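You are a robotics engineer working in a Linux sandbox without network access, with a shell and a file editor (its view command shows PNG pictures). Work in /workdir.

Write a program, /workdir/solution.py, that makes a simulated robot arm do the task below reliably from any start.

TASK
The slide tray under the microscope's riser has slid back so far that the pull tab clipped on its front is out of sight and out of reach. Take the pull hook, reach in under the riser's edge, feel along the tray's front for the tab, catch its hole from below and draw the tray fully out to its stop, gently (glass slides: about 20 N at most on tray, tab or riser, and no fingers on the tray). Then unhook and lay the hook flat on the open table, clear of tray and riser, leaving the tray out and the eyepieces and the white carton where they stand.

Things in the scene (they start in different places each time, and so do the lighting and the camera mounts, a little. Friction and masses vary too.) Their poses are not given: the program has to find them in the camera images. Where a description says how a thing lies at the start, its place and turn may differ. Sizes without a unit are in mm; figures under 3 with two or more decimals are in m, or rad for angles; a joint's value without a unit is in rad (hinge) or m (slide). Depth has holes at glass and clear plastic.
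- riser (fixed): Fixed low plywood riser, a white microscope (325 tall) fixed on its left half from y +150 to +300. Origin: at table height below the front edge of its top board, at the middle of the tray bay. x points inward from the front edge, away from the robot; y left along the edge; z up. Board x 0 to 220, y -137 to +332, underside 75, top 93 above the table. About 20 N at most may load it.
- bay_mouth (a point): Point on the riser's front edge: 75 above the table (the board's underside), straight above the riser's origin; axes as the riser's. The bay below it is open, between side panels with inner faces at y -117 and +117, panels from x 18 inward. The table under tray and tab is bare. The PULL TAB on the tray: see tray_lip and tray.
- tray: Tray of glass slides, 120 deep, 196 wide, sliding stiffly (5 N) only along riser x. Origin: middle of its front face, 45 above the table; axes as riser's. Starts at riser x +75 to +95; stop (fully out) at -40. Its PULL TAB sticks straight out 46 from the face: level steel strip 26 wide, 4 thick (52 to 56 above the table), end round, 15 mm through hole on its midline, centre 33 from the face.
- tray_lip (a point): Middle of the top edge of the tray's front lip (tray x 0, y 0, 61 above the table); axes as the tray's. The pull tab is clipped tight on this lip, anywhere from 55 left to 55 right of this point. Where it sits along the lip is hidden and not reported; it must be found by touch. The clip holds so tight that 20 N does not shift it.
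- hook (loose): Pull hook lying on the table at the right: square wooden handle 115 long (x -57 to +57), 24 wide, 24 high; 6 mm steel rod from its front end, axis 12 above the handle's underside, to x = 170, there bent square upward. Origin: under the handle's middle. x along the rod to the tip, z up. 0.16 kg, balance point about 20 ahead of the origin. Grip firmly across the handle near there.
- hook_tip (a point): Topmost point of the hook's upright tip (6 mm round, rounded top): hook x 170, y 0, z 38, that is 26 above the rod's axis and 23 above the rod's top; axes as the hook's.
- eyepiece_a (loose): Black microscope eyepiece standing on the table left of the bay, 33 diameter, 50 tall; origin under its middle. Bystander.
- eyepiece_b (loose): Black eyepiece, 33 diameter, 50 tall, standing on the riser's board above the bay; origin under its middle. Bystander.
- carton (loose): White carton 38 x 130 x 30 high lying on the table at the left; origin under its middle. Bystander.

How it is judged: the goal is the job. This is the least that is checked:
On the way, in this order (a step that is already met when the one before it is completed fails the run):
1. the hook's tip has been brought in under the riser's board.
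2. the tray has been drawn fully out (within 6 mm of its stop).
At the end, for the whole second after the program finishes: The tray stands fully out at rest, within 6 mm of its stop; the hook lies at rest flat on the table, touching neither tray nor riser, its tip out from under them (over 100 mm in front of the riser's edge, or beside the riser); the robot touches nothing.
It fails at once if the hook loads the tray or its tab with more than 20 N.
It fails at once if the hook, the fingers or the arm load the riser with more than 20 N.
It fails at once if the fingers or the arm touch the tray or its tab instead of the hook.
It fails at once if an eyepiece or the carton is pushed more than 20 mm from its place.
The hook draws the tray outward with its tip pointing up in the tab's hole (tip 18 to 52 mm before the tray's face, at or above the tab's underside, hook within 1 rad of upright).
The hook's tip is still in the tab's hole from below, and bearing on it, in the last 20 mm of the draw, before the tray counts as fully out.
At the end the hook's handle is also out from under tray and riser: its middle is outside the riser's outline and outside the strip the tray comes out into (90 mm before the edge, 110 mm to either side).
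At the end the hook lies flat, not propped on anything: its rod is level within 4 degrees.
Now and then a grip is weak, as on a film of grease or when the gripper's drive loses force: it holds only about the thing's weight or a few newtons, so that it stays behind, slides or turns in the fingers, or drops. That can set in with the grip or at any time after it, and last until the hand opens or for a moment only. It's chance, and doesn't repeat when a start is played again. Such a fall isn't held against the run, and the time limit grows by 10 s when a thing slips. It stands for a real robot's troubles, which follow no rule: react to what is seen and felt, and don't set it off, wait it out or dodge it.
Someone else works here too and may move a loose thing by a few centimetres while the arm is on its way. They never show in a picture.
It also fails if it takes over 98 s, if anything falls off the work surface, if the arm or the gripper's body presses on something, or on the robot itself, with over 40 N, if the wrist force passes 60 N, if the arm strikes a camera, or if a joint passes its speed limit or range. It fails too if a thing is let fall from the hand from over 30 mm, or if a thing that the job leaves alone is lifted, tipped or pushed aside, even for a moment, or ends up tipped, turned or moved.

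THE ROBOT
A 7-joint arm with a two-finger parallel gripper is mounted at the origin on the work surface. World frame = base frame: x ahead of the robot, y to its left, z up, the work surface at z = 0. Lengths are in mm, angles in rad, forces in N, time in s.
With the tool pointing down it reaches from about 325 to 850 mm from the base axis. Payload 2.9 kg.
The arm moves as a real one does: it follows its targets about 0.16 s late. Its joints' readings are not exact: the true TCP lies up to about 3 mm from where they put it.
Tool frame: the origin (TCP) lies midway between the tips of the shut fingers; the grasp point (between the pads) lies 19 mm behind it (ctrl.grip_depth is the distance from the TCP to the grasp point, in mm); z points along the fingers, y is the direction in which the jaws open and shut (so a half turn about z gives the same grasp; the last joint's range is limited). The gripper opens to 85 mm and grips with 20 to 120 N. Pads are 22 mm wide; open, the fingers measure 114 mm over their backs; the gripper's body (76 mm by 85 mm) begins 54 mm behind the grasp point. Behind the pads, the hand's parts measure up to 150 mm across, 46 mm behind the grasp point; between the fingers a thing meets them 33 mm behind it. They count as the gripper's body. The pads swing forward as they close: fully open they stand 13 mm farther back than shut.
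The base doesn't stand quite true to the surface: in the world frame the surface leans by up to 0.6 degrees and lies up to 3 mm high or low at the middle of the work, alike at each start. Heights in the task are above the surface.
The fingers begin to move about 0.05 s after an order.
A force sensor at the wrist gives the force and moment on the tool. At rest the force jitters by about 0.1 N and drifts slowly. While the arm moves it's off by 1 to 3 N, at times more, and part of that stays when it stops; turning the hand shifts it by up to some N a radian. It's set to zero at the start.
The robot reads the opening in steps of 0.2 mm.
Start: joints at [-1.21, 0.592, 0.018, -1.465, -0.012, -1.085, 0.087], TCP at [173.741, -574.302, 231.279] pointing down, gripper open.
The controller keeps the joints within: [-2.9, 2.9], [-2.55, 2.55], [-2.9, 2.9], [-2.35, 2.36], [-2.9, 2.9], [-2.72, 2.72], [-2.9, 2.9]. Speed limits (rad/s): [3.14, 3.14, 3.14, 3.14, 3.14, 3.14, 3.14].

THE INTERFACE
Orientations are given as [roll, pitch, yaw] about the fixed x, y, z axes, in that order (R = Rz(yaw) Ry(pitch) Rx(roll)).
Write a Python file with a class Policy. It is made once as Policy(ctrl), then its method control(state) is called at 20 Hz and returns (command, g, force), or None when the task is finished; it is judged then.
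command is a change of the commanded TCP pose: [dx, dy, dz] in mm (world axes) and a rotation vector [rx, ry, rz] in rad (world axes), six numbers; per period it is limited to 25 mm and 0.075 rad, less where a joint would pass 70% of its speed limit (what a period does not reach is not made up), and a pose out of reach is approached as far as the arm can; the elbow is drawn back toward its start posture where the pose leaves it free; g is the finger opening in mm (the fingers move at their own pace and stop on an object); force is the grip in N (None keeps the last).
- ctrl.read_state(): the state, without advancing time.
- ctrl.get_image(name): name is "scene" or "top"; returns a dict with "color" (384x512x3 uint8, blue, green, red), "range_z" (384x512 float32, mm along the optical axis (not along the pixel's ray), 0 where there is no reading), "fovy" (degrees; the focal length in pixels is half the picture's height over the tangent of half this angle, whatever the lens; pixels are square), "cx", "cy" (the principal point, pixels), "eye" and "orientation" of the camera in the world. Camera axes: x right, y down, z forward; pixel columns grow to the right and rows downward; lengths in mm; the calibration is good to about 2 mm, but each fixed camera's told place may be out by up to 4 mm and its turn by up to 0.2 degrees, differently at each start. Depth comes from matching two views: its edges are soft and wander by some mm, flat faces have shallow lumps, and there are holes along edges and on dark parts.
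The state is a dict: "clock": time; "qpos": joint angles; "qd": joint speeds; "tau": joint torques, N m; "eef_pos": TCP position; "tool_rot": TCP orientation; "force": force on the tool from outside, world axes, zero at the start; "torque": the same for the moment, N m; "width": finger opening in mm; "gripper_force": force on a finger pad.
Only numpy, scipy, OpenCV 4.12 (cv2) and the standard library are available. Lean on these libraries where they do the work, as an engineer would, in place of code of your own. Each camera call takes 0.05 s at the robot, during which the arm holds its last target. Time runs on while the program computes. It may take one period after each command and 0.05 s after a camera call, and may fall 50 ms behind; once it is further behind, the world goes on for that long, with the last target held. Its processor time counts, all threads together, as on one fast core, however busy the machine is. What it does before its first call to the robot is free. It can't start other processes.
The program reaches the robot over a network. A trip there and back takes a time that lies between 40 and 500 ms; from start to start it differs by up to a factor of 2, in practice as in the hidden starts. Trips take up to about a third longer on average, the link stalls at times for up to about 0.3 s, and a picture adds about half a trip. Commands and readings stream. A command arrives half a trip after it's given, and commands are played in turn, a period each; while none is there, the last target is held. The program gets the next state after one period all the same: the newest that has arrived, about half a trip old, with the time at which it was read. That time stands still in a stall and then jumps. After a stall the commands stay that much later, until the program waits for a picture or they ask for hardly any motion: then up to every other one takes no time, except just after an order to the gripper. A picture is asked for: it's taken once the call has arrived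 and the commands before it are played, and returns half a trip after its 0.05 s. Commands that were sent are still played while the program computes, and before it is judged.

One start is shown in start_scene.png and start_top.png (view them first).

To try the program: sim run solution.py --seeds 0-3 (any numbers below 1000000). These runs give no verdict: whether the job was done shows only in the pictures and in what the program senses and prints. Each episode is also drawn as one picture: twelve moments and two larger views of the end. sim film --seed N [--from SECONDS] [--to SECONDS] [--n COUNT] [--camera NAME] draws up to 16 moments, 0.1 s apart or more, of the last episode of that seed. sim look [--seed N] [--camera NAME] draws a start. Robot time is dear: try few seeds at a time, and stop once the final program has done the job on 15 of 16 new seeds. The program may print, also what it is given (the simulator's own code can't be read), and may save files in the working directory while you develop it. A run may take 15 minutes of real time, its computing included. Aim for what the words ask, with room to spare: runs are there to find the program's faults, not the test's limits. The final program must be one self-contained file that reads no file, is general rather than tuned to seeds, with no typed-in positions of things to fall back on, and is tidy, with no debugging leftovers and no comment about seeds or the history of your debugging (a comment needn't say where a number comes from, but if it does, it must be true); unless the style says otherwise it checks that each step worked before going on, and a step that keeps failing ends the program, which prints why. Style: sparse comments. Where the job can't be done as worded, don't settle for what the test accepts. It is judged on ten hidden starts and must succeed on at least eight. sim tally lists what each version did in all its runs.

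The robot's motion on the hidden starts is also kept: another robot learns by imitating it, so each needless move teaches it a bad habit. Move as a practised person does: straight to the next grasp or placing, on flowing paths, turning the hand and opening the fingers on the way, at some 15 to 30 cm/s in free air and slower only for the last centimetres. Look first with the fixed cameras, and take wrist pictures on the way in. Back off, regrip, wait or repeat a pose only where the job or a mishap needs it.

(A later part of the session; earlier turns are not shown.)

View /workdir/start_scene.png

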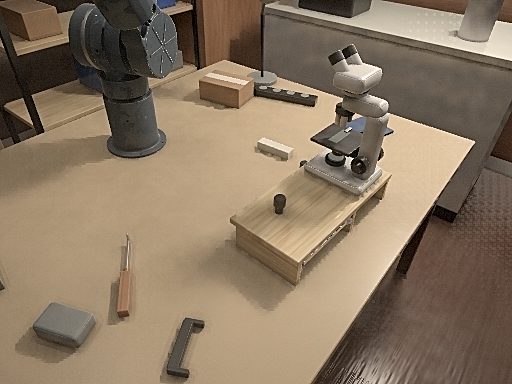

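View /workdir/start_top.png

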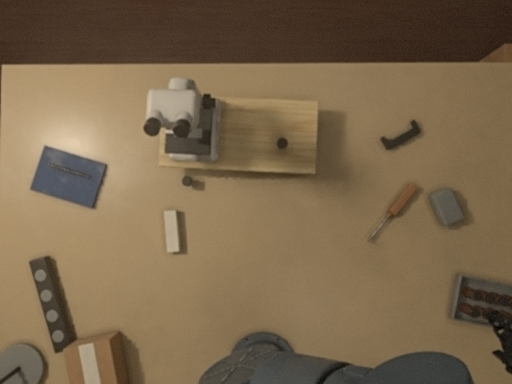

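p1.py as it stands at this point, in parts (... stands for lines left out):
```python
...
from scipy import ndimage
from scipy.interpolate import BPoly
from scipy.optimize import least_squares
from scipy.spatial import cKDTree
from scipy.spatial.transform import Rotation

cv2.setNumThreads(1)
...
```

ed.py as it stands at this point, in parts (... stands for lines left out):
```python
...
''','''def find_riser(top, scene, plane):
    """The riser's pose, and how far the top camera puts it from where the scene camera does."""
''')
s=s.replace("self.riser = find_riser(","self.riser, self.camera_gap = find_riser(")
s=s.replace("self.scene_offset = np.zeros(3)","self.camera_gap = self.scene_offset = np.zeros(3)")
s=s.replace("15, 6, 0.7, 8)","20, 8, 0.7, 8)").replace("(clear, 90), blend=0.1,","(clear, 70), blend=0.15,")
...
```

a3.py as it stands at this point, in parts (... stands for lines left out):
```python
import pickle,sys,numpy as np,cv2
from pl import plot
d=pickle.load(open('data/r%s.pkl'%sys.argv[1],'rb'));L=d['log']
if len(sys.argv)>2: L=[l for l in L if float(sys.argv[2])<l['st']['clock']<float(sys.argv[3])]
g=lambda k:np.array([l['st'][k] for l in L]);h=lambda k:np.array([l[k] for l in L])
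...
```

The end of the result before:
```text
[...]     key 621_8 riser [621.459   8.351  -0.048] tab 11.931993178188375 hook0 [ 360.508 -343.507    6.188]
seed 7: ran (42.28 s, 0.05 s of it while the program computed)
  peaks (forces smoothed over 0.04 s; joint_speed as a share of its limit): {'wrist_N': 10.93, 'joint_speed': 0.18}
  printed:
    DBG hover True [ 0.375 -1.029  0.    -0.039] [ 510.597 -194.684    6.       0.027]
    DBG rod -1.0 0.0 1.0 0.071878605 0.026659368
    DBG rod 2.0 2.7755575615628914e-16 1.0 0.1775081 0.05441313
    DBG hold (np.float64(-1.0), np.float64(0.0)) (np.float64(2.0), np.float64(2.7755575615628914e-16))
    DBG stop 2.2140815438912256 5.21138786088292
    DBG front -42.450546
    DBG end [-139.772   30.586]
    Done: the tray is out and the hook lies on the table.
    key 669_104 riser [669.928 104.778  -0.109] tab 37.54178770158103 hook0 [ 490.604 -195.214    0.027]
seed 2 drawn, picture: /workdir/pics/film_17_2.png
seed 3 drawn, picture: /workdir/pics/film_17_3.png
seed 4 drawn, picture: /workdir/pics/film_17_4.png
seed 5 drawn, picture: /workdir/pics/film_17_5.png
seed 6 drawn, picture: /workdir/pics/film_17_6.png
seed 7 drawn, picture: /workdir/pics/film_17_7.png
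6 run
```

```bash
cd /workdir; python3 a3.py 618_44; cat > a6.py <<'E'
import pickle,sys,numpy as np,cv2
from solution import *
import solution
np.set_printoptions(precision=2,suppress=True,linewidth=200)
d=pickle.load(open('data/r618_44.pkl','rb'));L=d['log'];k=np.argmax([np.linalg.norm(l['st']['force']) for l in L])
for l in L[k-16:k+10]: print(l['tag'],'%.2f'%l['st']['clock'],l['goal'],l['tip'],l['aim'],l['st']['force'],l['st']['torque'],l['st']['width'])
d=pickle.load(open('data/r621_8.pkl','rb'));S=View(d['ims'][1][2]);o=[]
f=solution.fit_handle
def ff(*a):
    r=f(*a);print('   ',r);return r
solution.fit_handle=ff
for i in [i for i in d['ims'] if i[0]=='scene'][3:11:2]:
    V=View(i[2],S);print(find_handle(V,d['plane']))
    c=V.project(np.array([340,0,0])).astype(int);w=np.s_[c[1]-35:c[1]+55,c[0]-55:c[0]+35]
    hid=cv2.dilate((V.above(48)|V.black).astype(np.uint8),np.ones((3,3)))
    o.append(np.vstack([cv2.resize(a[w],None,fx=5,fy=5,interpolation=0) for a in(i[2]['color'],cv2.applyColorMap(np.clip(V.red*500+50,0,255).astype(np.uint8),cv2.COLORMAP_TURBO)*(1-hid[...,None]),cv2.applyColorMap(np.clip(V.height*4+50,0,255).astype(np.uint8),cv2.COLORMAP_TURBO)*V.valid[...,None])]))
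cv2.imwrite('pics/b.png',np.hstack(o))
E
python3 a6.py
```

View /workdir/pics/a.png

View /workdir/pics/b.png

```text
pick_up/wait 5.20 [ 414.74 -188.23    6.     -2.28] [-241.14 -391.51   37.69] [-239.72 -391.41   38.  ] [ 0.06  0.36 -0.01] [ 0.01 -0.01  0.  ] 62.040000000000006
pick_up/wait 5.25 [ 414.74 -188.23    6.     -2.28] [-241.18 -391.57   37.61] [-239.72 -391.41   38.  ] [0.21 0.39 0.02] [ 0.   -0.02  0.  ] 62.040000000000006
pick_up/wait 5.29 [ 414.74 -188.23    6.     -2.28] [-241.25 -391.61   37.52] [-239.72 -391.41   38.  ] [0.14 0.38 0.25] [ 0.01 -0.01 -0.  ] 61.38
pick_up/wait 5.35 [ 414.74 -188.23    6.     -2.28] [-241.37 -391.67   37.37] [-239.72 -391.41   38.  ] [ 0.06  0.24 -0.07] [ 0.   -0.01 -0.01] 53.68
pick_up/wait 5.41 [ 414.74 -188.23    6.     -2.28] [-241.46 -391.73   37.27] [-239.72 -391.41   38.  ] [ 0.15  0.4  -0.04] [ 0.01 -0.02  0.  ] 45.1
pick_up/wait 5.46 [ 414.74 -188.23    6.     -2.28] [-241.58 -391.78   37.16] [-239.72 -391.41   38.  ] [0.16 0.34 0.05] [ 0.01 -0.02 -0.  ] 37.62
pick_up/wait 5.51 [ 414.74 -188.23    6.     -2.28] [-241.51 -391.88   37.04] [-239.72 -391.41   38.  ] [ 2.29 -0.75 -0.46] [-0.11 -0.21 -0.  ] 29.92
pick_up/wait 5.55 [ 414.74 -188.23    6.     -2.28] [-241.65 -391.84   37.02] [-239.72 -391.41   38.  ] [ 1.37  0.95 10.69] [ 0.26  0.   -0.11] 23.76
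pick_up 5.60 [ 414.74 -188.23    6.     -2.28] [-240.9  -392.2    38.19] [-239.72 -391.41   38.68] [0.44 0.81 0.2 ] [ 0.02 -0.01  0.  ] 22.000000000000004
bring_to_bay/carry/move 5.65 [ 414.74 -188.23    6.09   -2.28] [-240.97 -392.18   38.08] [-239.72 -391.41   38.77] [ 2.06  3.63 20.82] [ 0.66 -0.46  0.02] 22.000000000000004
bring_to_bay/carry/move 5.69 [ 414.74 -188.23    6.51   -2.28] [-240.95 -392.19   38.09] [-239.72 -391.41   39.19] [ 0.75  3.2  22.79] [ 0.58 -0.16  0.01] 22.000000000000004
bring_to_bay/carry/move 5.76 [ 414.74 -188.23    7.6    -2.28] [-240.98 -392.2    38.1 ] [-239.72 -391.41   40.28] [ 1.19  3.69 25.61] [ 0.64 -0.28  0.01] 22.000000000000004
bring_to_bay/carry/move 5.80 [ 414.74 -188.23    9.69   -2.28] [-240.96 -392.19   38.11] [-239.72 -391.41   42.37] [ 1.47  3.99 27.73] [ 0.73 -0.34  0.  ] 22.000000000000004
bring_to_bay/carry/move 5.85 [ 414.74 -188.23   13.02   -2.28] [-240.96 -392.19   38.11] [-239.72 -391.41   45.7 ] [ 1.39  4.56 31.24] [ 0.82 -0.35 -0.01] 22.000000000000004
bring_to_bay/carry/move 5.90 [ 414.74 -188.23   17.69   -2.28] [-240.95 -392.2    38.11] [-239.72 -391.41   50.37] [ 1.7   4.85 34.05] [ 0.91 -0.39 -0.  ] 22.000000000000004
bring_to_bay/carry/move 5.96 [ 414.74 -188.19   23.55   -2.28] [-240.94 -392.21   38.12] [-239.68 -391.41   56.23] [ 1.61  5.63 37.44] [ 1.03 -0.4  -0.01] 22.000000000000004
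bring_to_bay/carry/move 6.01 [ 414.74 -188.01   30.18   -2.28] [-240.94 -392.22   38.12] [-239.44 -391.39   62.85] [ 0.54  7.47 42.86] [ 1.47 -0.13 -0.  ] 22.000000000000004
bring_to_bay/carry/move 6.06 [ 414.73 -187.49   36.94   -2.28] [-240.94 -392.21   38.12] [-238.75 -391.35   69.62] [ 0.53  7.01 42.19] [ 1.36 -0.11 -0.01] 22.000000000000004
bring_to_bay/carry/move 6.11 [ 414.71 -186.43   43.18   -2.26] [-240.94 -392.2    38.12] [-237.33 -391.26   75.86] [ 0.67  6.18 37.02] [ 1.2  -0.17 -0.01] 22.000000000000004
bring_to_bay/carry/move 6.14 [ 414.68 -184.63   48.36   -2.24] [-240.95 -392.21   38.12] [-234.91 -391.05   81.04] [ 0.71  5.64 34.83] [ 1.09 -0.15 -0.01] 22.000000000000004
bring_to_bay/carry/move 6.19 [ 414.64 -182.02   52.25   -2.21] [-240.94 -392.2    38.11] [-231.32 -390.64   84.93] [ 0.85  5.23 32.18] [ 1.01 -0.21 -0.01] 22.000000000000004
bring_to_bay/carry/move 6.21 [ 414.58 -178.58   54.85   -2.17] [-240.96 -392.2    38.13] [-226.51 -389.91   87.53] [ 1.18  4.99 30.2 ] [ 0.94 -0.25 -0.  ] 22.000000000000004
bring_to_bay/carry/move 6.26 [ 414.51 -174.45   56.36   -2.12] [-240.97 -392.19   38.16] [-220.59 -388.74   89.04] [ 1.75  3.43 20.54] [ 0.62 -0.39 -0.  ] 22.000000000000004
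bring_to_bay/carry/move 6.33 [ 414.43 -169.8    57.06   -2.07] [-241.49 -392.12   38.34] [-213.78 -387.03   89.74] [ 0.28  0.3  -1.45] [ 0.02 -0.1  -0.01] 22.000000000000004
bring_to_bay/carry/move 6.41 [ 414.34 -164.85   57.28   -2.01] [-240.99 -392.53   40.78] [-206.37 -384.75   89.96] [ 0.77 -0.04 -2.7 ] [-0.04 -0.03 -0.  ] 22.000000000000004
bring_to_bay/carry/move 6.45 [ 414.26 -159.78   57.32   -1.95] [-239.97 -392.41   43.68] [-198.63 -381.9    90.  ] [ 1.19 -0.46 -2.81] [-0.07 -0.13 -0.  ] 22.000000000000004
None
None
None
None
```

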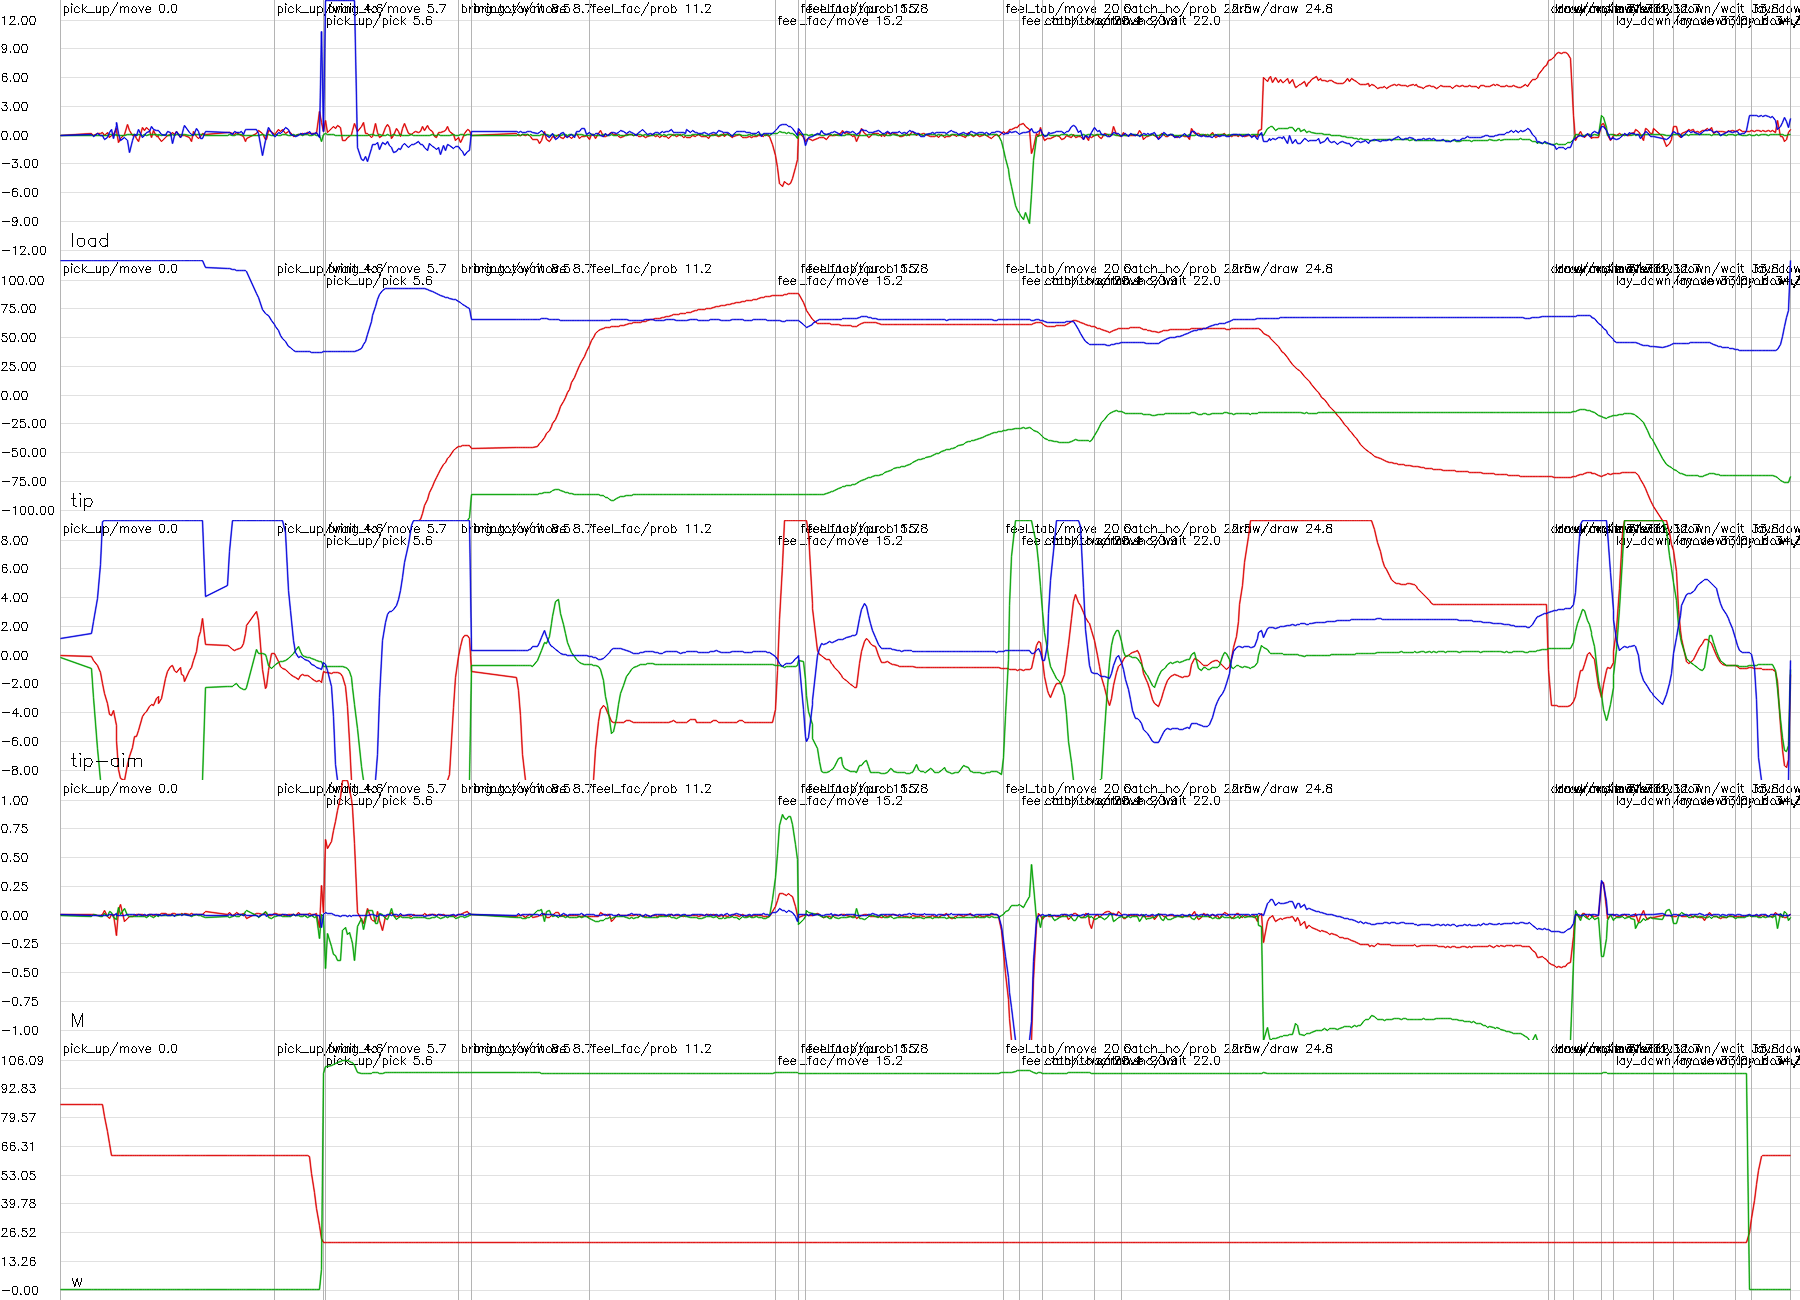

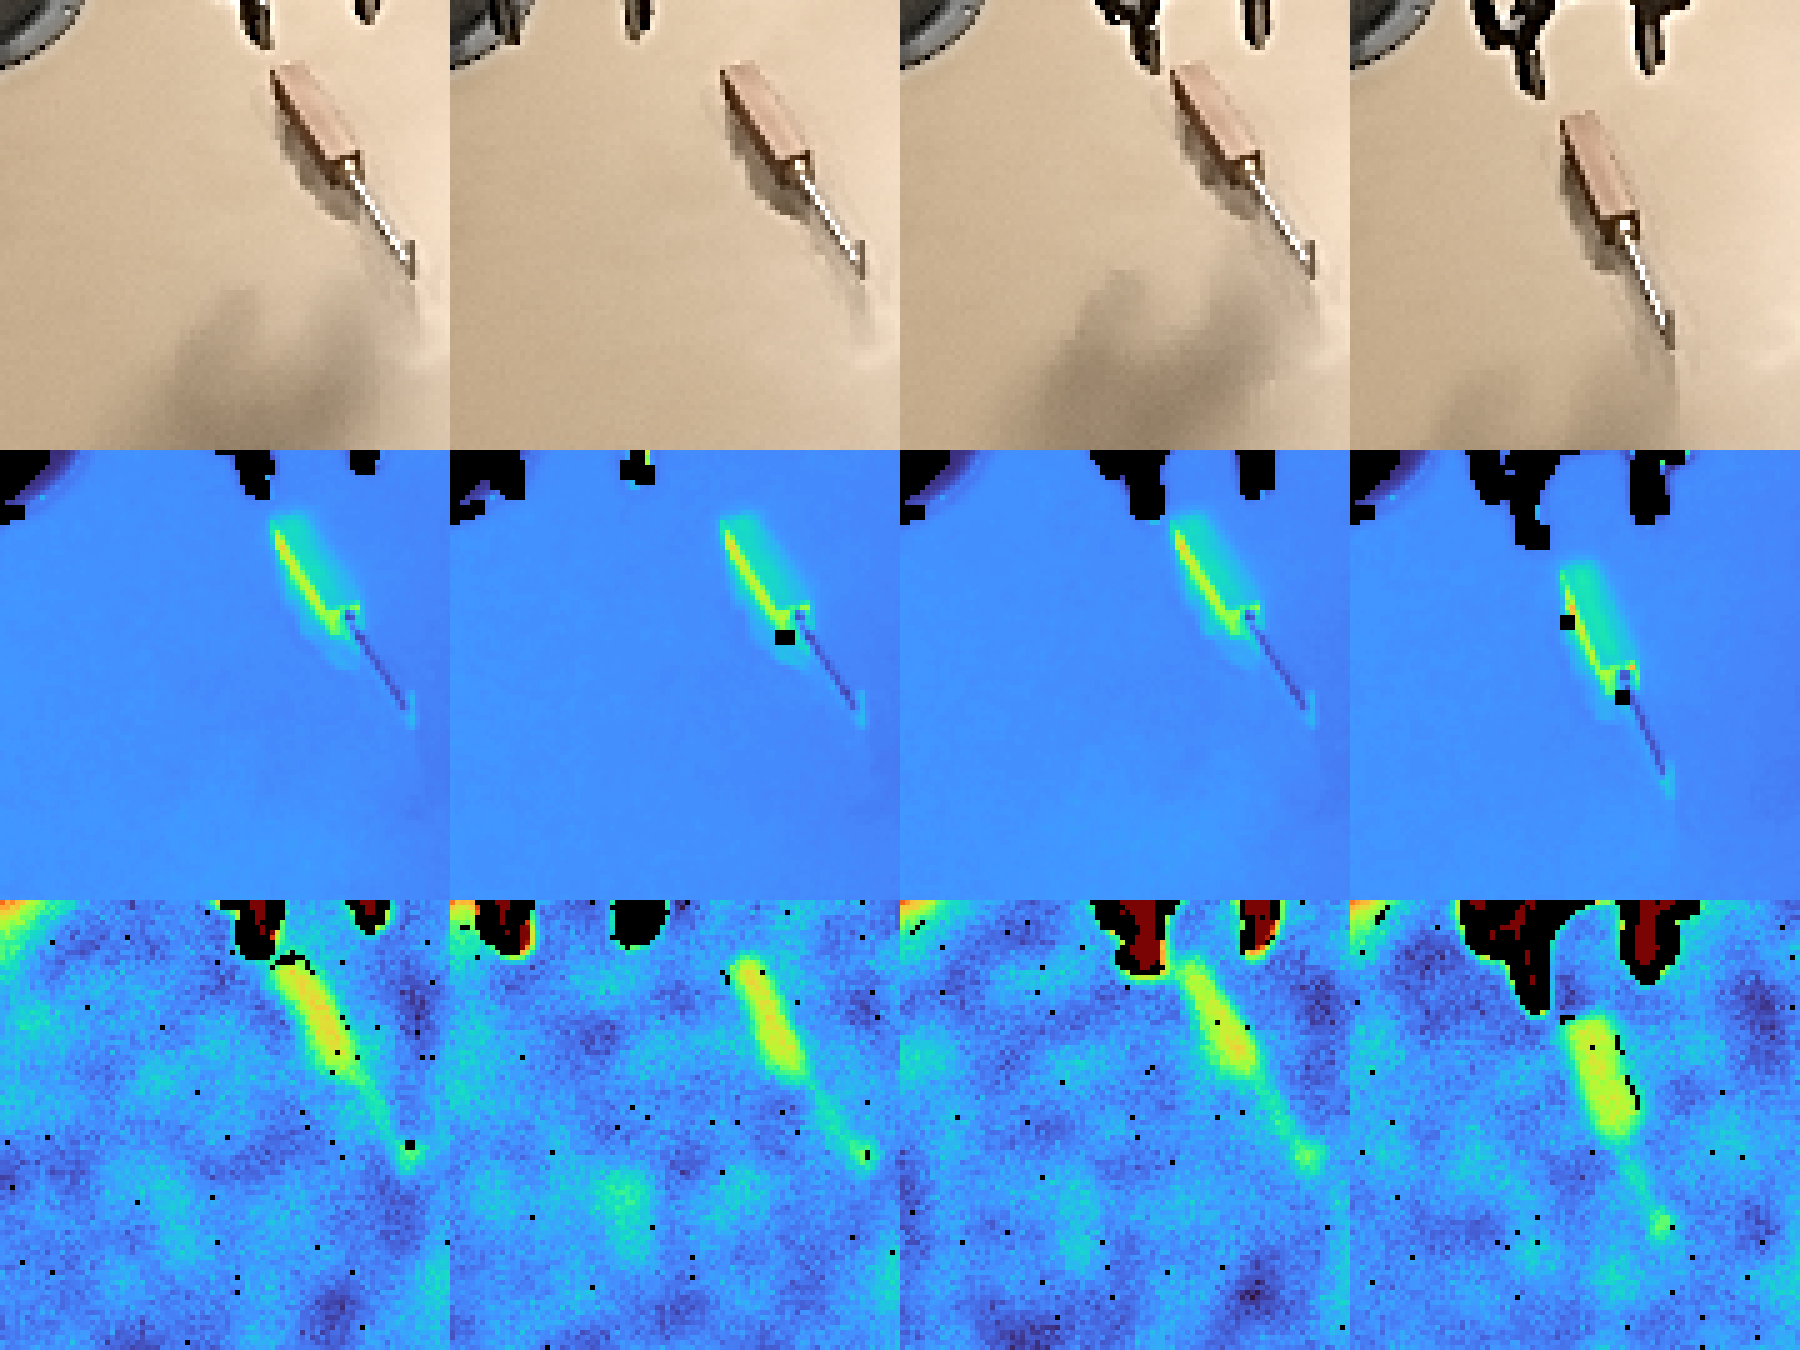

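```bash
cd /workdir; cat > ed.py <<'E'
s=open('solution.py').read()
def rep(a,b):
    global s
    assert s.count(a)==1,(a,s.count(a)); s=s.replace(a,b)
def block(a,b,new):
    global s
    i=s.index(a);j=s.index(b,i) if b else len(s); s=s[:i]+new+s[j:]
rep("from scipy.spatial.transform","from scipy.spatial import cKDTree\nfrom scipy.spatial.transform")
rep("GRASP_Z, HOVER_Z, CARRY_LIFT = 6.0, 75.0, 52.0","GRASP_Z, HOVER_Z = 6.0, 75.0")
rep("NEAREST_RADIUS = 350.0","NEAREST_RADIUS = 345.0\nCLEAR_X = FACE_STOP - TAB_LENGTH - 50  # where the tip is laid down")
block("def fit_handle","def rod_side",'''def fit_handle(view, plane, start, level, hidden):
    """Fit the handle's outline to the pixels of the given redness; also gives the overlap and the share in view."""
    uv = view.project(to_world(start, HANDLE, plane))
    size = np.array(view.red.shape[::-1])
    lo, hi = np.clip(uv.min(axis=0) - 12, 0, size - 2).astype(int), np.clip(uv.max(axis=0) + 13, 2, size).astype(int)
    window = np.s_[lo[1]:hi[1], lo[0]:hi[0]]
    seen = ~hidden[window].ravel()
    target = np.clip((view.red[window].ravel()[seen] / level - 0.35) / 0.55, 0, 1)
    pixels = np.mgrid[window][::-1].reshape(2, -1).T.astype(float)
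    scale = np.array([1, 1, 0.01])

    def outline(q):
        return inside_outline(view, to_world(start + q * scale, HANDLE, plane), pixels)

    q = least_squares(lambda q: np.r_[outline(q)[seen] - target, 0.02 * q], np.zeros(3),
                      x_scale=5.0, max_nfev=20, ftol=1e-3).x
    model = outline(q)
    overlap = np.minimum(model[seen], target).sum() / max(np.maximum(model[seen], target).sum(), 1)
    return start + q * scale, overlap, model[seen].sum() / max(model.sum(), 1)


def find_handle(view, plane, riser, near=None):
    """Pose of the handle lying on the table (its yaw up to a half turn), or None."""
    x, y = np.moveaxis((view.points[..., :2] - riser[:2]) @ turn(riser[2])[:2, :2], -1, 0)
    other = view.above(48) | (view.valid & (x > -5) & (y > BOARD_RIGHT - 10))
    hidden = cv2.dilate((other | view.black).astype(np.uint8), np.ones((3, 3))).astype(bool)
    pale = (view.red > 0.055) & (view.height > 11)  # glare takes most of the colour away
    red = ((view.red > 0.1) | pale) & ~other & view.valid & (view.height > -8)
    red = cv2.morphologyEx(red.astype(np.uint8), cv2.MORPH_OPEN, np.ones((2, 2)), anchor=(0, 0))
    _, labels, stats, _ = cv2.connectedComponentsWithStats(cv2.dilate(red, np.ones((9, 9))))
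    best = (0.0, None)
    for k in np.flatnonzero((stats[:, cv2.CC_STAT_AREA] > 300) & (stats[:, cv2.CC_STAT_AREA] < 4000)):
        blob = (labels == k) & (red > 0) & view.valid
        if blob.sum() < 60 or not 5 < np.median(view.height[blob]) < 32:
            continue
        xy = view.on_plane(blob, plane, 12)[:, :2]
        middle = xy.mean(axis=0)
        spread, axes = np.linalg.eigh(np.cov(xy.T))
        if not (16 < spread[1] ** 0.5 < 50 and spread[0] ** 0.5 < 18 and 200 < np.hypot(*middle) < 900):
            continue
        if near is not None and np.hypot(*(middle - near)) > 300:
            continue
        start = np.r_[middle, np.arctan2(axes[1, 1], axes[0, 1])]
        pose, overlap, shown = fit_handle(view, plane, start, np.percentile(view.red[blob], 40), hidden)
        if overlap > 0.6 and shown > 0.5 and overlap * shown > best[0]:
            best = (overlap * shown, pose)
    return best[1]


''')
rep("np.ones((2, 2)), anchor=(0, 0))","np.ones((3, 3)))")
rep('''def fit_rod(view, rod, across, slopes):
    """Offset (mm, at its middle) and slope of the thin line near the rod's points, or None if none shows."""
    offsets = np.arange(-42.0, 42.1, 1.0)
    uv = view.project(rod[:, None] + offsets[:, None] * across)''','''def fit_rod(view, rod):
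    """Rise (mm) and pitch of the thin line near the rod's expected points, or None if none shows."""
    offsets, slopes = np.arange(-42.0, 42.1, 1.0), np.arange(-30, 31) * 0.01
    uv = view.project(rod[:, None] + offsets[:, None] * Z)''')
rep('''    """The riser's pose, and how far the top camera puts it from where the scene camera does."""\n''','')
rep("return from_top, np.zeros(3)","return from_top")
rep(", (from_top - from_scene) * [1, 1, 0]","")
rep("self.riser, self.camera_gap = find","self.riser = find")
rep("self.camera_gap = self.scene_offset","self.scene_offset")
rep("self.plane = self.riser = self.hook = None","self.plane = self.riser = self.hook = self.clutter = None")
rep('''        if self.held_width is not None and not self.grip_is_firm():
            raise Trouble("the hook slipped in the fingers")

    def grip_is_firm(self):
        return abs(self.state["width"] - self.held_width) < 2 and self.state["gripper_force"] > 0.4 * GRIP_FORCE
''','''        if self.holding and self.state["width"] < 12:
            raise Trouble("the hook has left the fingers")

    def grip_is_firm(self):
        return 18 < self.state["width"] < 25.5 and self.state["gripper_force"] > 0.4 * GRIP_FORCE
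''')
rep('''        self.held_width = None
        self.fresh''','''        self.holding = False
        self.fresh''')
block("    def run(self):","    # Looking",'''    def run(self):
        self.survey()
        for attempt in range(5):
            try:
                if attempt:
                    yield from self.look_again()
                if not (self.tray_out and self.hook_is_clear()):
                    yield from self.pick_up()
                    if not self.tray_out:
                        yield from self.bring_to_bay()
                        face = yield from self.feel_face()
                        yield from self.feel_tab()
                        yield from self.catch_hole(face)
                        yield from self.draw()
                        yield from self.unhook()
                    yield from self.lay_down()
                    yield from self.look_again()
                if not self.tray_out:
                    raise Trouble("the tray is not fully out")
                if not self.hook_is_clear():
                    raise Trouble("the hook lies too near the tray")
                print("Done: the tray is out and the hook lies on the table.")
                return
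            except Trouble as trouble:
                print(f"At {self.arm.state['clock']:.1f} s: {trouble}")
                yield from self.let_go()
        raise Trouble("five attempts failed")

''')
rep('''            raise Trouble("the hook is not in the pictures")

    def locate''','''            raise Trouble("the hook is not in the pictures")
        things = top.points[top.above(15)][:, :2]
        local = (things - self.hook[:2]) @ turn(self.hook[2])[:2, :2]
        self.clutter = cKDTree(things[(np.abs(local[:, 1]) > 25) | (local[:, 0] < -68) | (local[:, 0] > 185)][::3])

    def locate''')
rep("find_handle(scene, self.plane, near)","find_handle(scene, self.plane, self.riser, near)")
rep("find_handle(top, self.plane, near)","find_handle(top, self.plane, self.riser, near)")
rep('''        """Find the hook from where the hand is, or else with the arm swung aside."""''','''        """Check the tray and find the hook, from where the hand is or else with the arm swung aside."""''')
rep('''            if self.locate_hook(self.look("top"), self.look("scene")):
''','''            top, scene = self.look("top"), self.look("scene")
            front = tray_front(top, self.riser, self.plane)
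            print("DBG front", front)
            if front is not None and front > FACE_STOP + 12:
                self.tray_out = False
                self.face_nearest = max(self.face_nearest, front - 4)
            if self.locate_hook(top, scene):
''')
rep('''    # Steps
''','''    def hook_is_clear(self):
        ends = self.to_riser(to_world(self.hook, np.array([HANDLE[0], X * TIP_X]), self.plane))
        print("DBG end", ends[1])
        return ends[:, 0].max() < CLEAR_X + 24

    # Steps
''')
block("    def grasp_pose","    def touch",'''    def grasp_pose(self):
        """The shorter way round, unless that winds the last joint far beyond what the elbow can make up."""
        xy = self.hook[:2] + GRIP_X * turn(self.hook[2])[:2, 0]
        bearing = np.arctan2(xy[1], xy[0])
        yaw = self.arm.goal[3] + wrap(self.hook[2] - self.arm.goal[3])
        if abs(yaw - bearing) > 3.2:
            yaw = bearing + wrap(yaw - bearing)
        return np.r_[xy, GRASP_Z, yaw]

    def pick_up(self):
        arm = self.arm
        arm.opening = OPEN
        yield from arm.move((raised(self.grasp_pose(), HOVER_Z), FAST))
        seen = find_handle(self.look("scene"), self.plane, self.riser, self.hook[:2])
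        if seen is not None:
            print("DBG hover", seen + self.scene_offset - self.hook, self.grasp_pose())
            self.hook = np.r_[(seen + self.scene_offset)[:2], self.hook[2] + wrap(2 * (seen[2] - self.hook[2])) / 2]
        if arm.error() > 20:
            yield from arm.settle(12)
        arm.tare()
        grasp = self.grasp_pose()
        if seen is not None:
            yield from arm.move((raised(grasp, 45), 150), (raised(grasp, 28), 130), (grasp, 60), blend=0.35, limit=12)
        else:
            yield from arm.move((raised(grasp, 30), 130))
            yield from arm.settle(4)
            if (yield from arm.probe(-Z, 30 - GRASP_Z, 10, 3.5, lambda: arm.wrench()[2] > 4)):
                yield from arm.recoil()
                raise Trouble("a finger came down on something")
        yield from arm.settle(7)
        arm.opening = 0.0
        yield from arm.wait(0.15)
        yield from arm.step(raised(grasp, GRASP_Z + 2.5))  # the pads swing forward as they close
        yield from arm.wait(1.2, lambda: arm.state["gripper_force"] > 0.6 * GRIP_FORCE)
        if not arm.grip_is_firm():
            raise Trouble("the fingers have no firm hold of the handle")
        self.grasp_z = arm.pose()[2]
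        arm.holding = True

    def swept(self, path):
        """Points along the hook at each pose of a path."""
        heading = np.c_[np.cos(path[:, 3]), np.sin(path[:, 3])]
        return path[:, None, :2] + np.array([-75, -35, 0, 40, 80, 115, REACH])[:, None] * heading[:, None]

    def clearance(self, path):
        """Least distance of hook and hand from riser and tray along a path, less any shortfall of reach."""
        least = np.hypot(path[:, 0], path[:, 1]).min() - NEAREST_RADIUS + 50
        p = self.to_riser(self.swept(path))
        radius = np.array([15, 15, 50, 15, 3, 3, 3])
        for lo, hi in (((0, BOARD_RIGHT), (BOARD_DEPTH, BOARD_LEFT)),
                       ((self.face_nearest - TAB_LENGTH, -100), (BOARD_DEPTH, 100))):
            least = min(least, (np.linalg.norm(p - np.clip(p, lo, hi), axis=-1) - radius).min())
        return least

    def carry(self, goal):
        """Take the hook round the riser's corner, low unless it has to pass over something."""
        arm = self.arm
        lifted = raised(arm.goal, self.grasp_z + 32)
        best = None
        for back in (0, 25, 50, 75, 100, 130):
            for share in (0.6, 0.35, 0.85):
                via = lifted + (goal - lifted) * [0.6, 0.6, 0, share] - np.r_[self.along(X) * back, 0]
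                path = arm.path([(via, FAST), (goal, FAST)], 0.55)
                score = min(self.clearance(path), 30) - 0.02 * back - 2 * abs(share - 0.6)
                if best is None or score > best[0]:
                    best = (score, via, path)
            if best[0] > 25:
                break
        _, via, path = best
        if self.clutter.query(self.swept(path[:2 * len(path) // 3]))[0].min() < 35:
            lifted[2] = via[2] = self.grasp_z + 60
        yield from arm.move((lifted, 130), (via, FAST), (goal, 0.8 * FAST), blend=0.55)

    def bring_to_bay(self):
        arm = self.arm
        y = ENTRY_Y if self.tab_y is None else max(ENTRY_Y, self.tab_y - 32)
        x = self.face_nearest - 15
        if self.in_bay():
            beside_tab = min(x, max(self.aim()[0], 20))
            yield from arm.move((raised(arm.goal, self.grasp_z + TIP_LOW - TIP_Z), 40),
                                (self.hand_for(beside_tab, y, TIP_LOW), 60), blend=0.3)
            yield from arm.settle(4)
            yield from arm.move((self.hand_for(beside_tab, y, TIP_HIGH), 40), blend=0.3)
        else:
            yield from self.carry(self.hand_for(self.before_bay(), y, TIP_HIGH))
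        if (yield from self.check_hold()):
            yield from arm.move((self.hand_for(x, y, TIP_HIGH), 90), limit=6)
        elif (yield from arm.probe(self.along(X), x - self.aim()[0], 20, 8, lambda: self.load()[0] < -2.5)):
            yield from arm.recoil()
            raise Trouble("the hook met something on the way in")

    def before_bay(self):
        return min(-45, self.face_nearest - TAB_LENGTH - 20)

    def check_hold(self):
        """See that the hook has neither tilted nor sunk in the fingers; False if the rod does not show."""
        arm = self.arm
        yield from arm.settle(25)
        view = self.look("scene")
        axes = arm.attitude().as_matrix() * [1, -1, -1]
        rod = fit_rod(view, (ROD - [GRIP_X, 0, self.grasp_z]) @ axes.T + arm.state["eef_pos"] - self.scene_offset)
        if not arm.grip_is_firm() or (rod and (rod[0] < -12 or abs(rod[1]) > 0.035)):
            raise Trouble("the hook has slipped in the fingers")
        yield from arm.wait(0.1)
        yield from arm.settle(4)
        arm.tare()
        return rod is not None

''')
rep('''        def error():
            return np.linalg.norm((self.pose() - self.goal) * [1, 1, 1, REACH])

        if not (yield from self.wait(seconds, lambda: error() < tolerance)) and error() > 6:''','''        if not (yield from self.wait(seconds, lambda: self.error() < tolerance)) and self.error() > 6:''')
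rep("lambda: error() < 6","lambda: self.error() < 6")
rep('''    def rebase(self):''','''    def error(self):
        return np.linalg.norm((self.pose() - self.goal) * [1, 1, 1, REACH])

    def rebase(self):''')
rep('''            if touched():
                return True
''','''            if touched():
                return True
            if self.holding and not self.grip_is_firm():
                raise Trouble("the grip has given way")
''')
rep("""            readings = yield from self.touch(X, FACE_FARTHEST + 18 - self.aim()[0], 11, 5, 1.5, 24)""",
"""            distance = FACE_FARTHEST + 18 - self.aim()[0]
            speed, lead = (12, 5.5) if distance < 75 else (18, 7.5)
            readings = yield from self.touch(X, distance, speed, lead, 1.5, 25)""")
rep("def feel_tab(self, face)","def feel_tab(self)")
rep('''gives the tip's place at the contact, or None."""''','''gives the tip's places while it bore, or None."""''')
rep("readings.append((force, self.tip() @ axis - force / (TIP_STIFFNESS @ axis)))","readings.append(self.tip() @ axis - force / (TIP_STIFFNESS @ axis))")
rep("readings[0][1]","readings[0]");rep("return np.array(readings)","return readings")
rep("readings[:, 1].max()","max(readings)");rep("readings[:4, 1]","readings[:4]")
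block("    def draw(self)",None,'''    def draw(self):
        arm = self.arm
        start = self.tip()[0]
        stop = FACE_STOP - HOLE_AHEAD - HOLE_PLAY
        pulls, speed, firm_readings = [], 0.0, 0
        for _ in range(round(25 / DT)):
            x, (pull, side, _) = self.tip()[0], self.load()
            if pull > 4:
                self.face_nearest = max(min(self.face_nearest, x + HOLE_AHEAD + HOLE_PLAY), FACE_STOP)
            sliding = np.median(pulls[-40:]) if len(pulls) > 4 else 6.0
            if arm.fresh:
                firm_readings = firm_readings + 1 if pull > sliding + 2 and x < stop + 18 else 0
                if start - x > HOLE_PLAY + 6:
                    pulls.append(pull)
            if firm_readings > 1:
                self.tray_out = True
                self.face_nearest = FACE_STOP
                print("DBG stop", x - stop, sliding, min(pulls or [0]))
                return
            if pull > 13:
                yield from arm.recoil()
                raise Trouble("the tray jams")
            if not arm.grip_is_firm() or (len(pulls) > 5 and max(pulls[-5:]) < 3.2):
                raise Trouble("the tray does not follow the hand")
            if x < stop - 22:
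                break
            speed = min(speed + 4, np.clip(2.5 * (self.aim()[0] - stop - 13), 7, 50))
            lead = 4 + 0.6 * max(x - stop - 13, 0)
            advance = 0 if firm_readings else np.clip(lead - (x - self.aim()[0]), 0, speed * DT)
            give = np.clip(side - np.clip(side, -1, 1), -4, 4) * 0.025
            yield from arm.step(arm.goal + np.r_[self.along(give * Y - advance * X), 0])
        raise Trouble("did not feel the tray's stop")

    def slacken(self):
        pose = self.hand_for(self.tip()[0] + HOLE_PLAY - 1, *self.aim()[1:])
        yield from self.arm.move((pose, 90), blend=0.05)
        yield from self.arm.wait(0.5, lambda: self.load()[0] < 3)

    def unhook(self):
        arm = self.arm
        yield from self.slacken()
        yield from arm.move((self.hand_for(*self.aim()[:2], TIP_LOW), 50), blend=0.25, limit=14)
        if not (yield from arm.wait(2.0, lambda: self.tip()[2] < TIP_LOW + 4)):
            raise Trouble("the tip does not come out of the hole")

    def rest_pose(self):
        """Drawn back from the tray as far as the arm's reach allows, then turned to the right for the remainder."""
        y = np.clip(self.aim()[1], -170, TAB_RANGE)
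        for x in np.arange(CLEAR_X, CLEAR_X + 61, 5):
            pose = self.hand_for(x, y, TIP_LOW)
            if np.hypot(*pose[:2]) > NEAREST_RADIUS:
                break
        return pose - [0, 0, 0, np.arccos(1 - (x - CLEAR_X) / REACH)]

    def lay_down(self):
        arm = self.arm
        rest = self.rest_pose()
        if abs(self.aim()[1]) < 115:
            yield from arm.move((raised(arm.goal, rest[2]), 40), (rest, 130), limit=8)
        else:
            yield from self.carry(rest)
        arm.holding = False
        yield from self.lower(self.grasp_z + 0.5)
        yield from self.open_and_rise()

    def lower(self, height):
        """True if the hook met the table on the way."""
        arm = self.arm
        yield from arm.settle(8)
        arm.tare()
        landed = yield from arm.probe(-Z, max(arm.goal[2] - height, 0), 14, 4.5, lambda: arm.wrench()[2] > 2.5)
        if landed:
            yield from arm.step(raised(arm.goal, arm.pose()[2] + 1))
        return landed

    def open_and_rise(self, from_hook=True):
        arm = self.arm
        if from_hook:
            self.hook = np.r_[arm.goal[:2] - GRIP_X * turn(arm.goal[3])[:2, 0], arm.goal[3]]
        arm.opening = OPEN
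        yield from arm.wait(1.0, lambda: arm.state["width"] > 26)
        yield from arm.move((raised(arm.goal, max(arm.goal[2], HOVER_Z + 15)), 200))

    def let_go(self):
        """After a mishap, leave the hook on the table and the open hand above it."""
        arm = self.arm
        carried, arm.holding = arm.holding, False
        if carried and arm.state["width"] > 12:
            if self.in_bay() and self.load()[0] > 1.5:
                yield from self.slacken()
            landed = yield from self.lower(self.grasp_z + (5 if self.in_bay() else 1))
            if not landed and self.in_bay() and self.face_nearest > 0 and arm.state["width"] > 12:
                yield from arm.move((self.hand_for(self.before_bay(), *self.aim()[1:]), 90))
                yield from self.lower(self.grasp_z + 1)
        yield from self.open_and_rise(from_hook=carried)
''')
open('solution.py','w').write(s)
E
python3 ed.py; cat > t2.py <<'E'
import pickle,glob,numpy as np,solution,time
from solution import *
np.set_printoptions(precision=2,suppress=True,linewidth=200)
f=solution.fit_handle;got=[]
def ff(*a):
    r=f(*a);got.append('(%.2f %.2f)'%r[1:]);return r
solution.fit_handle=ff
for fn in sorted(glob.glob('data/r*.pkl')):
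    d=pickle.load(open(fn,'rb'));F={'top':View(d['ims'][0][2]),'scene':View(d['ims'][1][2])};print(fn)
    for n,tag,im,k in d['ims'][:12]:
        got.clear();t=time.process_time();h=find_handle(View(im,F[n]),d['plane'],d['riser']);print('  ',n,k,h,got,'%.3f'%(time.process_time()-t))
for k,t in(('594_-79',2.5),('620_5',1.9)):
    d=pickle.load(open('data/r%s.pkl'%k,'rb'));l=min(d['log'],key=lambda l:abs(l['st']['clock']-t));print(l['st']['eef_pos']-[*d['h0'][:2],0],[d['log'][i[3]]['st']['clock'] for i in d['ims'][2:3]])
E
OMP_NUM_THREADS=1 python3 t2.py
```

```text
data/r575_135.pkl
   top 0 [ 380.31 -270.65   -3.09] ['(0.86 1.00)'] 0.059
   scene 0 [ 367.12 -266.51   -3.12] ['(0.83 0.92)'] 0.067
   scene 46 [ 366.07 -266.47   -3.13] ['(0.84 0.77)'] 0.060
   scene 135 [ 64.49 559.76   1.72] ['(0.64 0.78)', '(0.73 0.57)'] 0.081
   top 722 None [] 0.025
   scene 722 [268.66 240.69   2.95] ['(0.80 0.98)'] 0.038
data/r594_-79.pkl
   top 0 [ 358.06 -318.68    1.22] ['(0.83 1.00)'] 0.045
   scene 0 [ 350.54 -313.49    1.22] ['(0.86 0.96)'] 0.053
   scene 56 [ 367.55 -322.16    1.22] ['(0.86 0.98)'] 0.051
   scene 66 [ 367.58 -322.2     1.22] ['(0.86 0.98)'] 0.048
   top 155 None [] 0.027
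   scene 155 None [] 0.031
   top 727 None ['(0.86 0.44)'] 0.044
   scene 727 [330.84   8.47   2.26] ['(0.20 0.66)', '(0.77 0.97)'] 0.077
data/r608_50.pkl
   top 0 [ 326.29 -296.62    2.61] ['(0.88 1.00)'] 0.047
   scene 0 [ 324.83 -297.16    2.62] ['(0.83 0.96)'] 0.046
   scene 38 [ 325.26 -297.38    2.61] ['(0.83 0.96)'] 0.053
   top 121 None [] 0.026
   scene 121 None [] 0.031
   top 647 None ['(0.84 0.41)'] 0.046
   scene 647 [328.45  68.42   2.47] ['(0.80 0.86)'] 0.051
data/r618_44.pkl
   top 0 [ 428.84 -174.4     0.86] ['(0.82 0.99)', '(0.80 0.41)'] 0.062
   scene 0 [ 424.77 -168.67    0.85] ['(0.86 0.92)'] 0.053
   scene 49 [ 425.11 -169.19    0.86] ['(0.87 0.88)'] 0.049
   top 154 None [] 0.026
   scene 154 None [] 0.027
   top 697 None ['(0.70 0.21)'] 0.078
   scene 697 [311.9   94.97   2.58] ['(0.78 0.96)'] 0.044
data/r620_5.pkl
   top 0 [ 496.29 -404.68    1.2 ] ['(0.85 1.00)'] 0.038
   scene 0 [ 495.37 -399.93    1.19] ['(0.88 0.91)'] 0.039
   scene 58 [ 483.28 -379.14    1.2 ] ['(0.88 0.83)'] 0.040
   scene 68 [ 483.09 -379.11    1.2 ] ['(0.89 0.84)'] 0.039
   top 155 None [] 0.021
   scene 155 None [] 0.025
   top 682 None ['(0.68 0.41)'] 0.036
   scene 682 [337.44  -1.66   2.62] ['(0.79 0.83)'] 0.033
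data/r621_8.pkl
   top 0 [ 360.59 -344.49    3.05] ['(0.88 1.00)', '(0.91 0.30)'] 0.072
   scene 0 [ 361.86 -341.25    3.05] ['(0.84 0.90)'] 0.046
   scene 41 [ 360.39 -341.71    3.04] ['(0.88 0.77)'] 0.044
   top 123 None [] 0.020
   scene 123 None [] 0.025
   top 662 None [] 0.025
   scene 662 [329.78  41.67   2.58] ['(0.71 1.00)'] 0.051
   top 686 None [] 0.023
   scene 686 None ['(0.57 1.00)'] 0.035
   top 715 None [] 0.023
   scene 715 None ['(0.38 0.95)'] 0.039
   top 745 [331.3   40.08   2.63] ['(0.80 1.00)'] 0.038
data/r634_112.pkl
   top 0 [ 505.88 -439.25    1.87] ['(0.83 1.00)'] 0.037
   scene 0 [ 509.48 -444.1     1.86] ['(0.89 1.00)'] 0.043
   scene 66 [ 509.58 -444.86    1.85] ['(0.90 0.98)'] 0.043
   scene 176 None [] 0.026
   top 725 None [] 0.020
   scene 725 [329.5   41.2   -2.96] ['(0.81 1.00)'] 0.037
data/r669_104.pkl
   top 0 [ 491.56 -197.03   -3.12] ['(0.87 1.00)', '(0.80 0.36)'] 0.073
   scene 0 [ 488.12 -190.57   -3.13] ['(0.84 0.84)'] 0.040
   scene 54 [ 488.48 -190.53   -3.16] ['(0.86 0.74)'] 0.046
   top 133 None [] 0.021
   scene 133 None [] 0.025
   top 764 None [] 0.021
   scene 764 [363.27 180.69   3.  ] ['(0.80 0.90)'] 0.041
[ -75.82 -103.46  143.82] [3.375]
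[-206.09 -107.33  181.29] [3.4]
```

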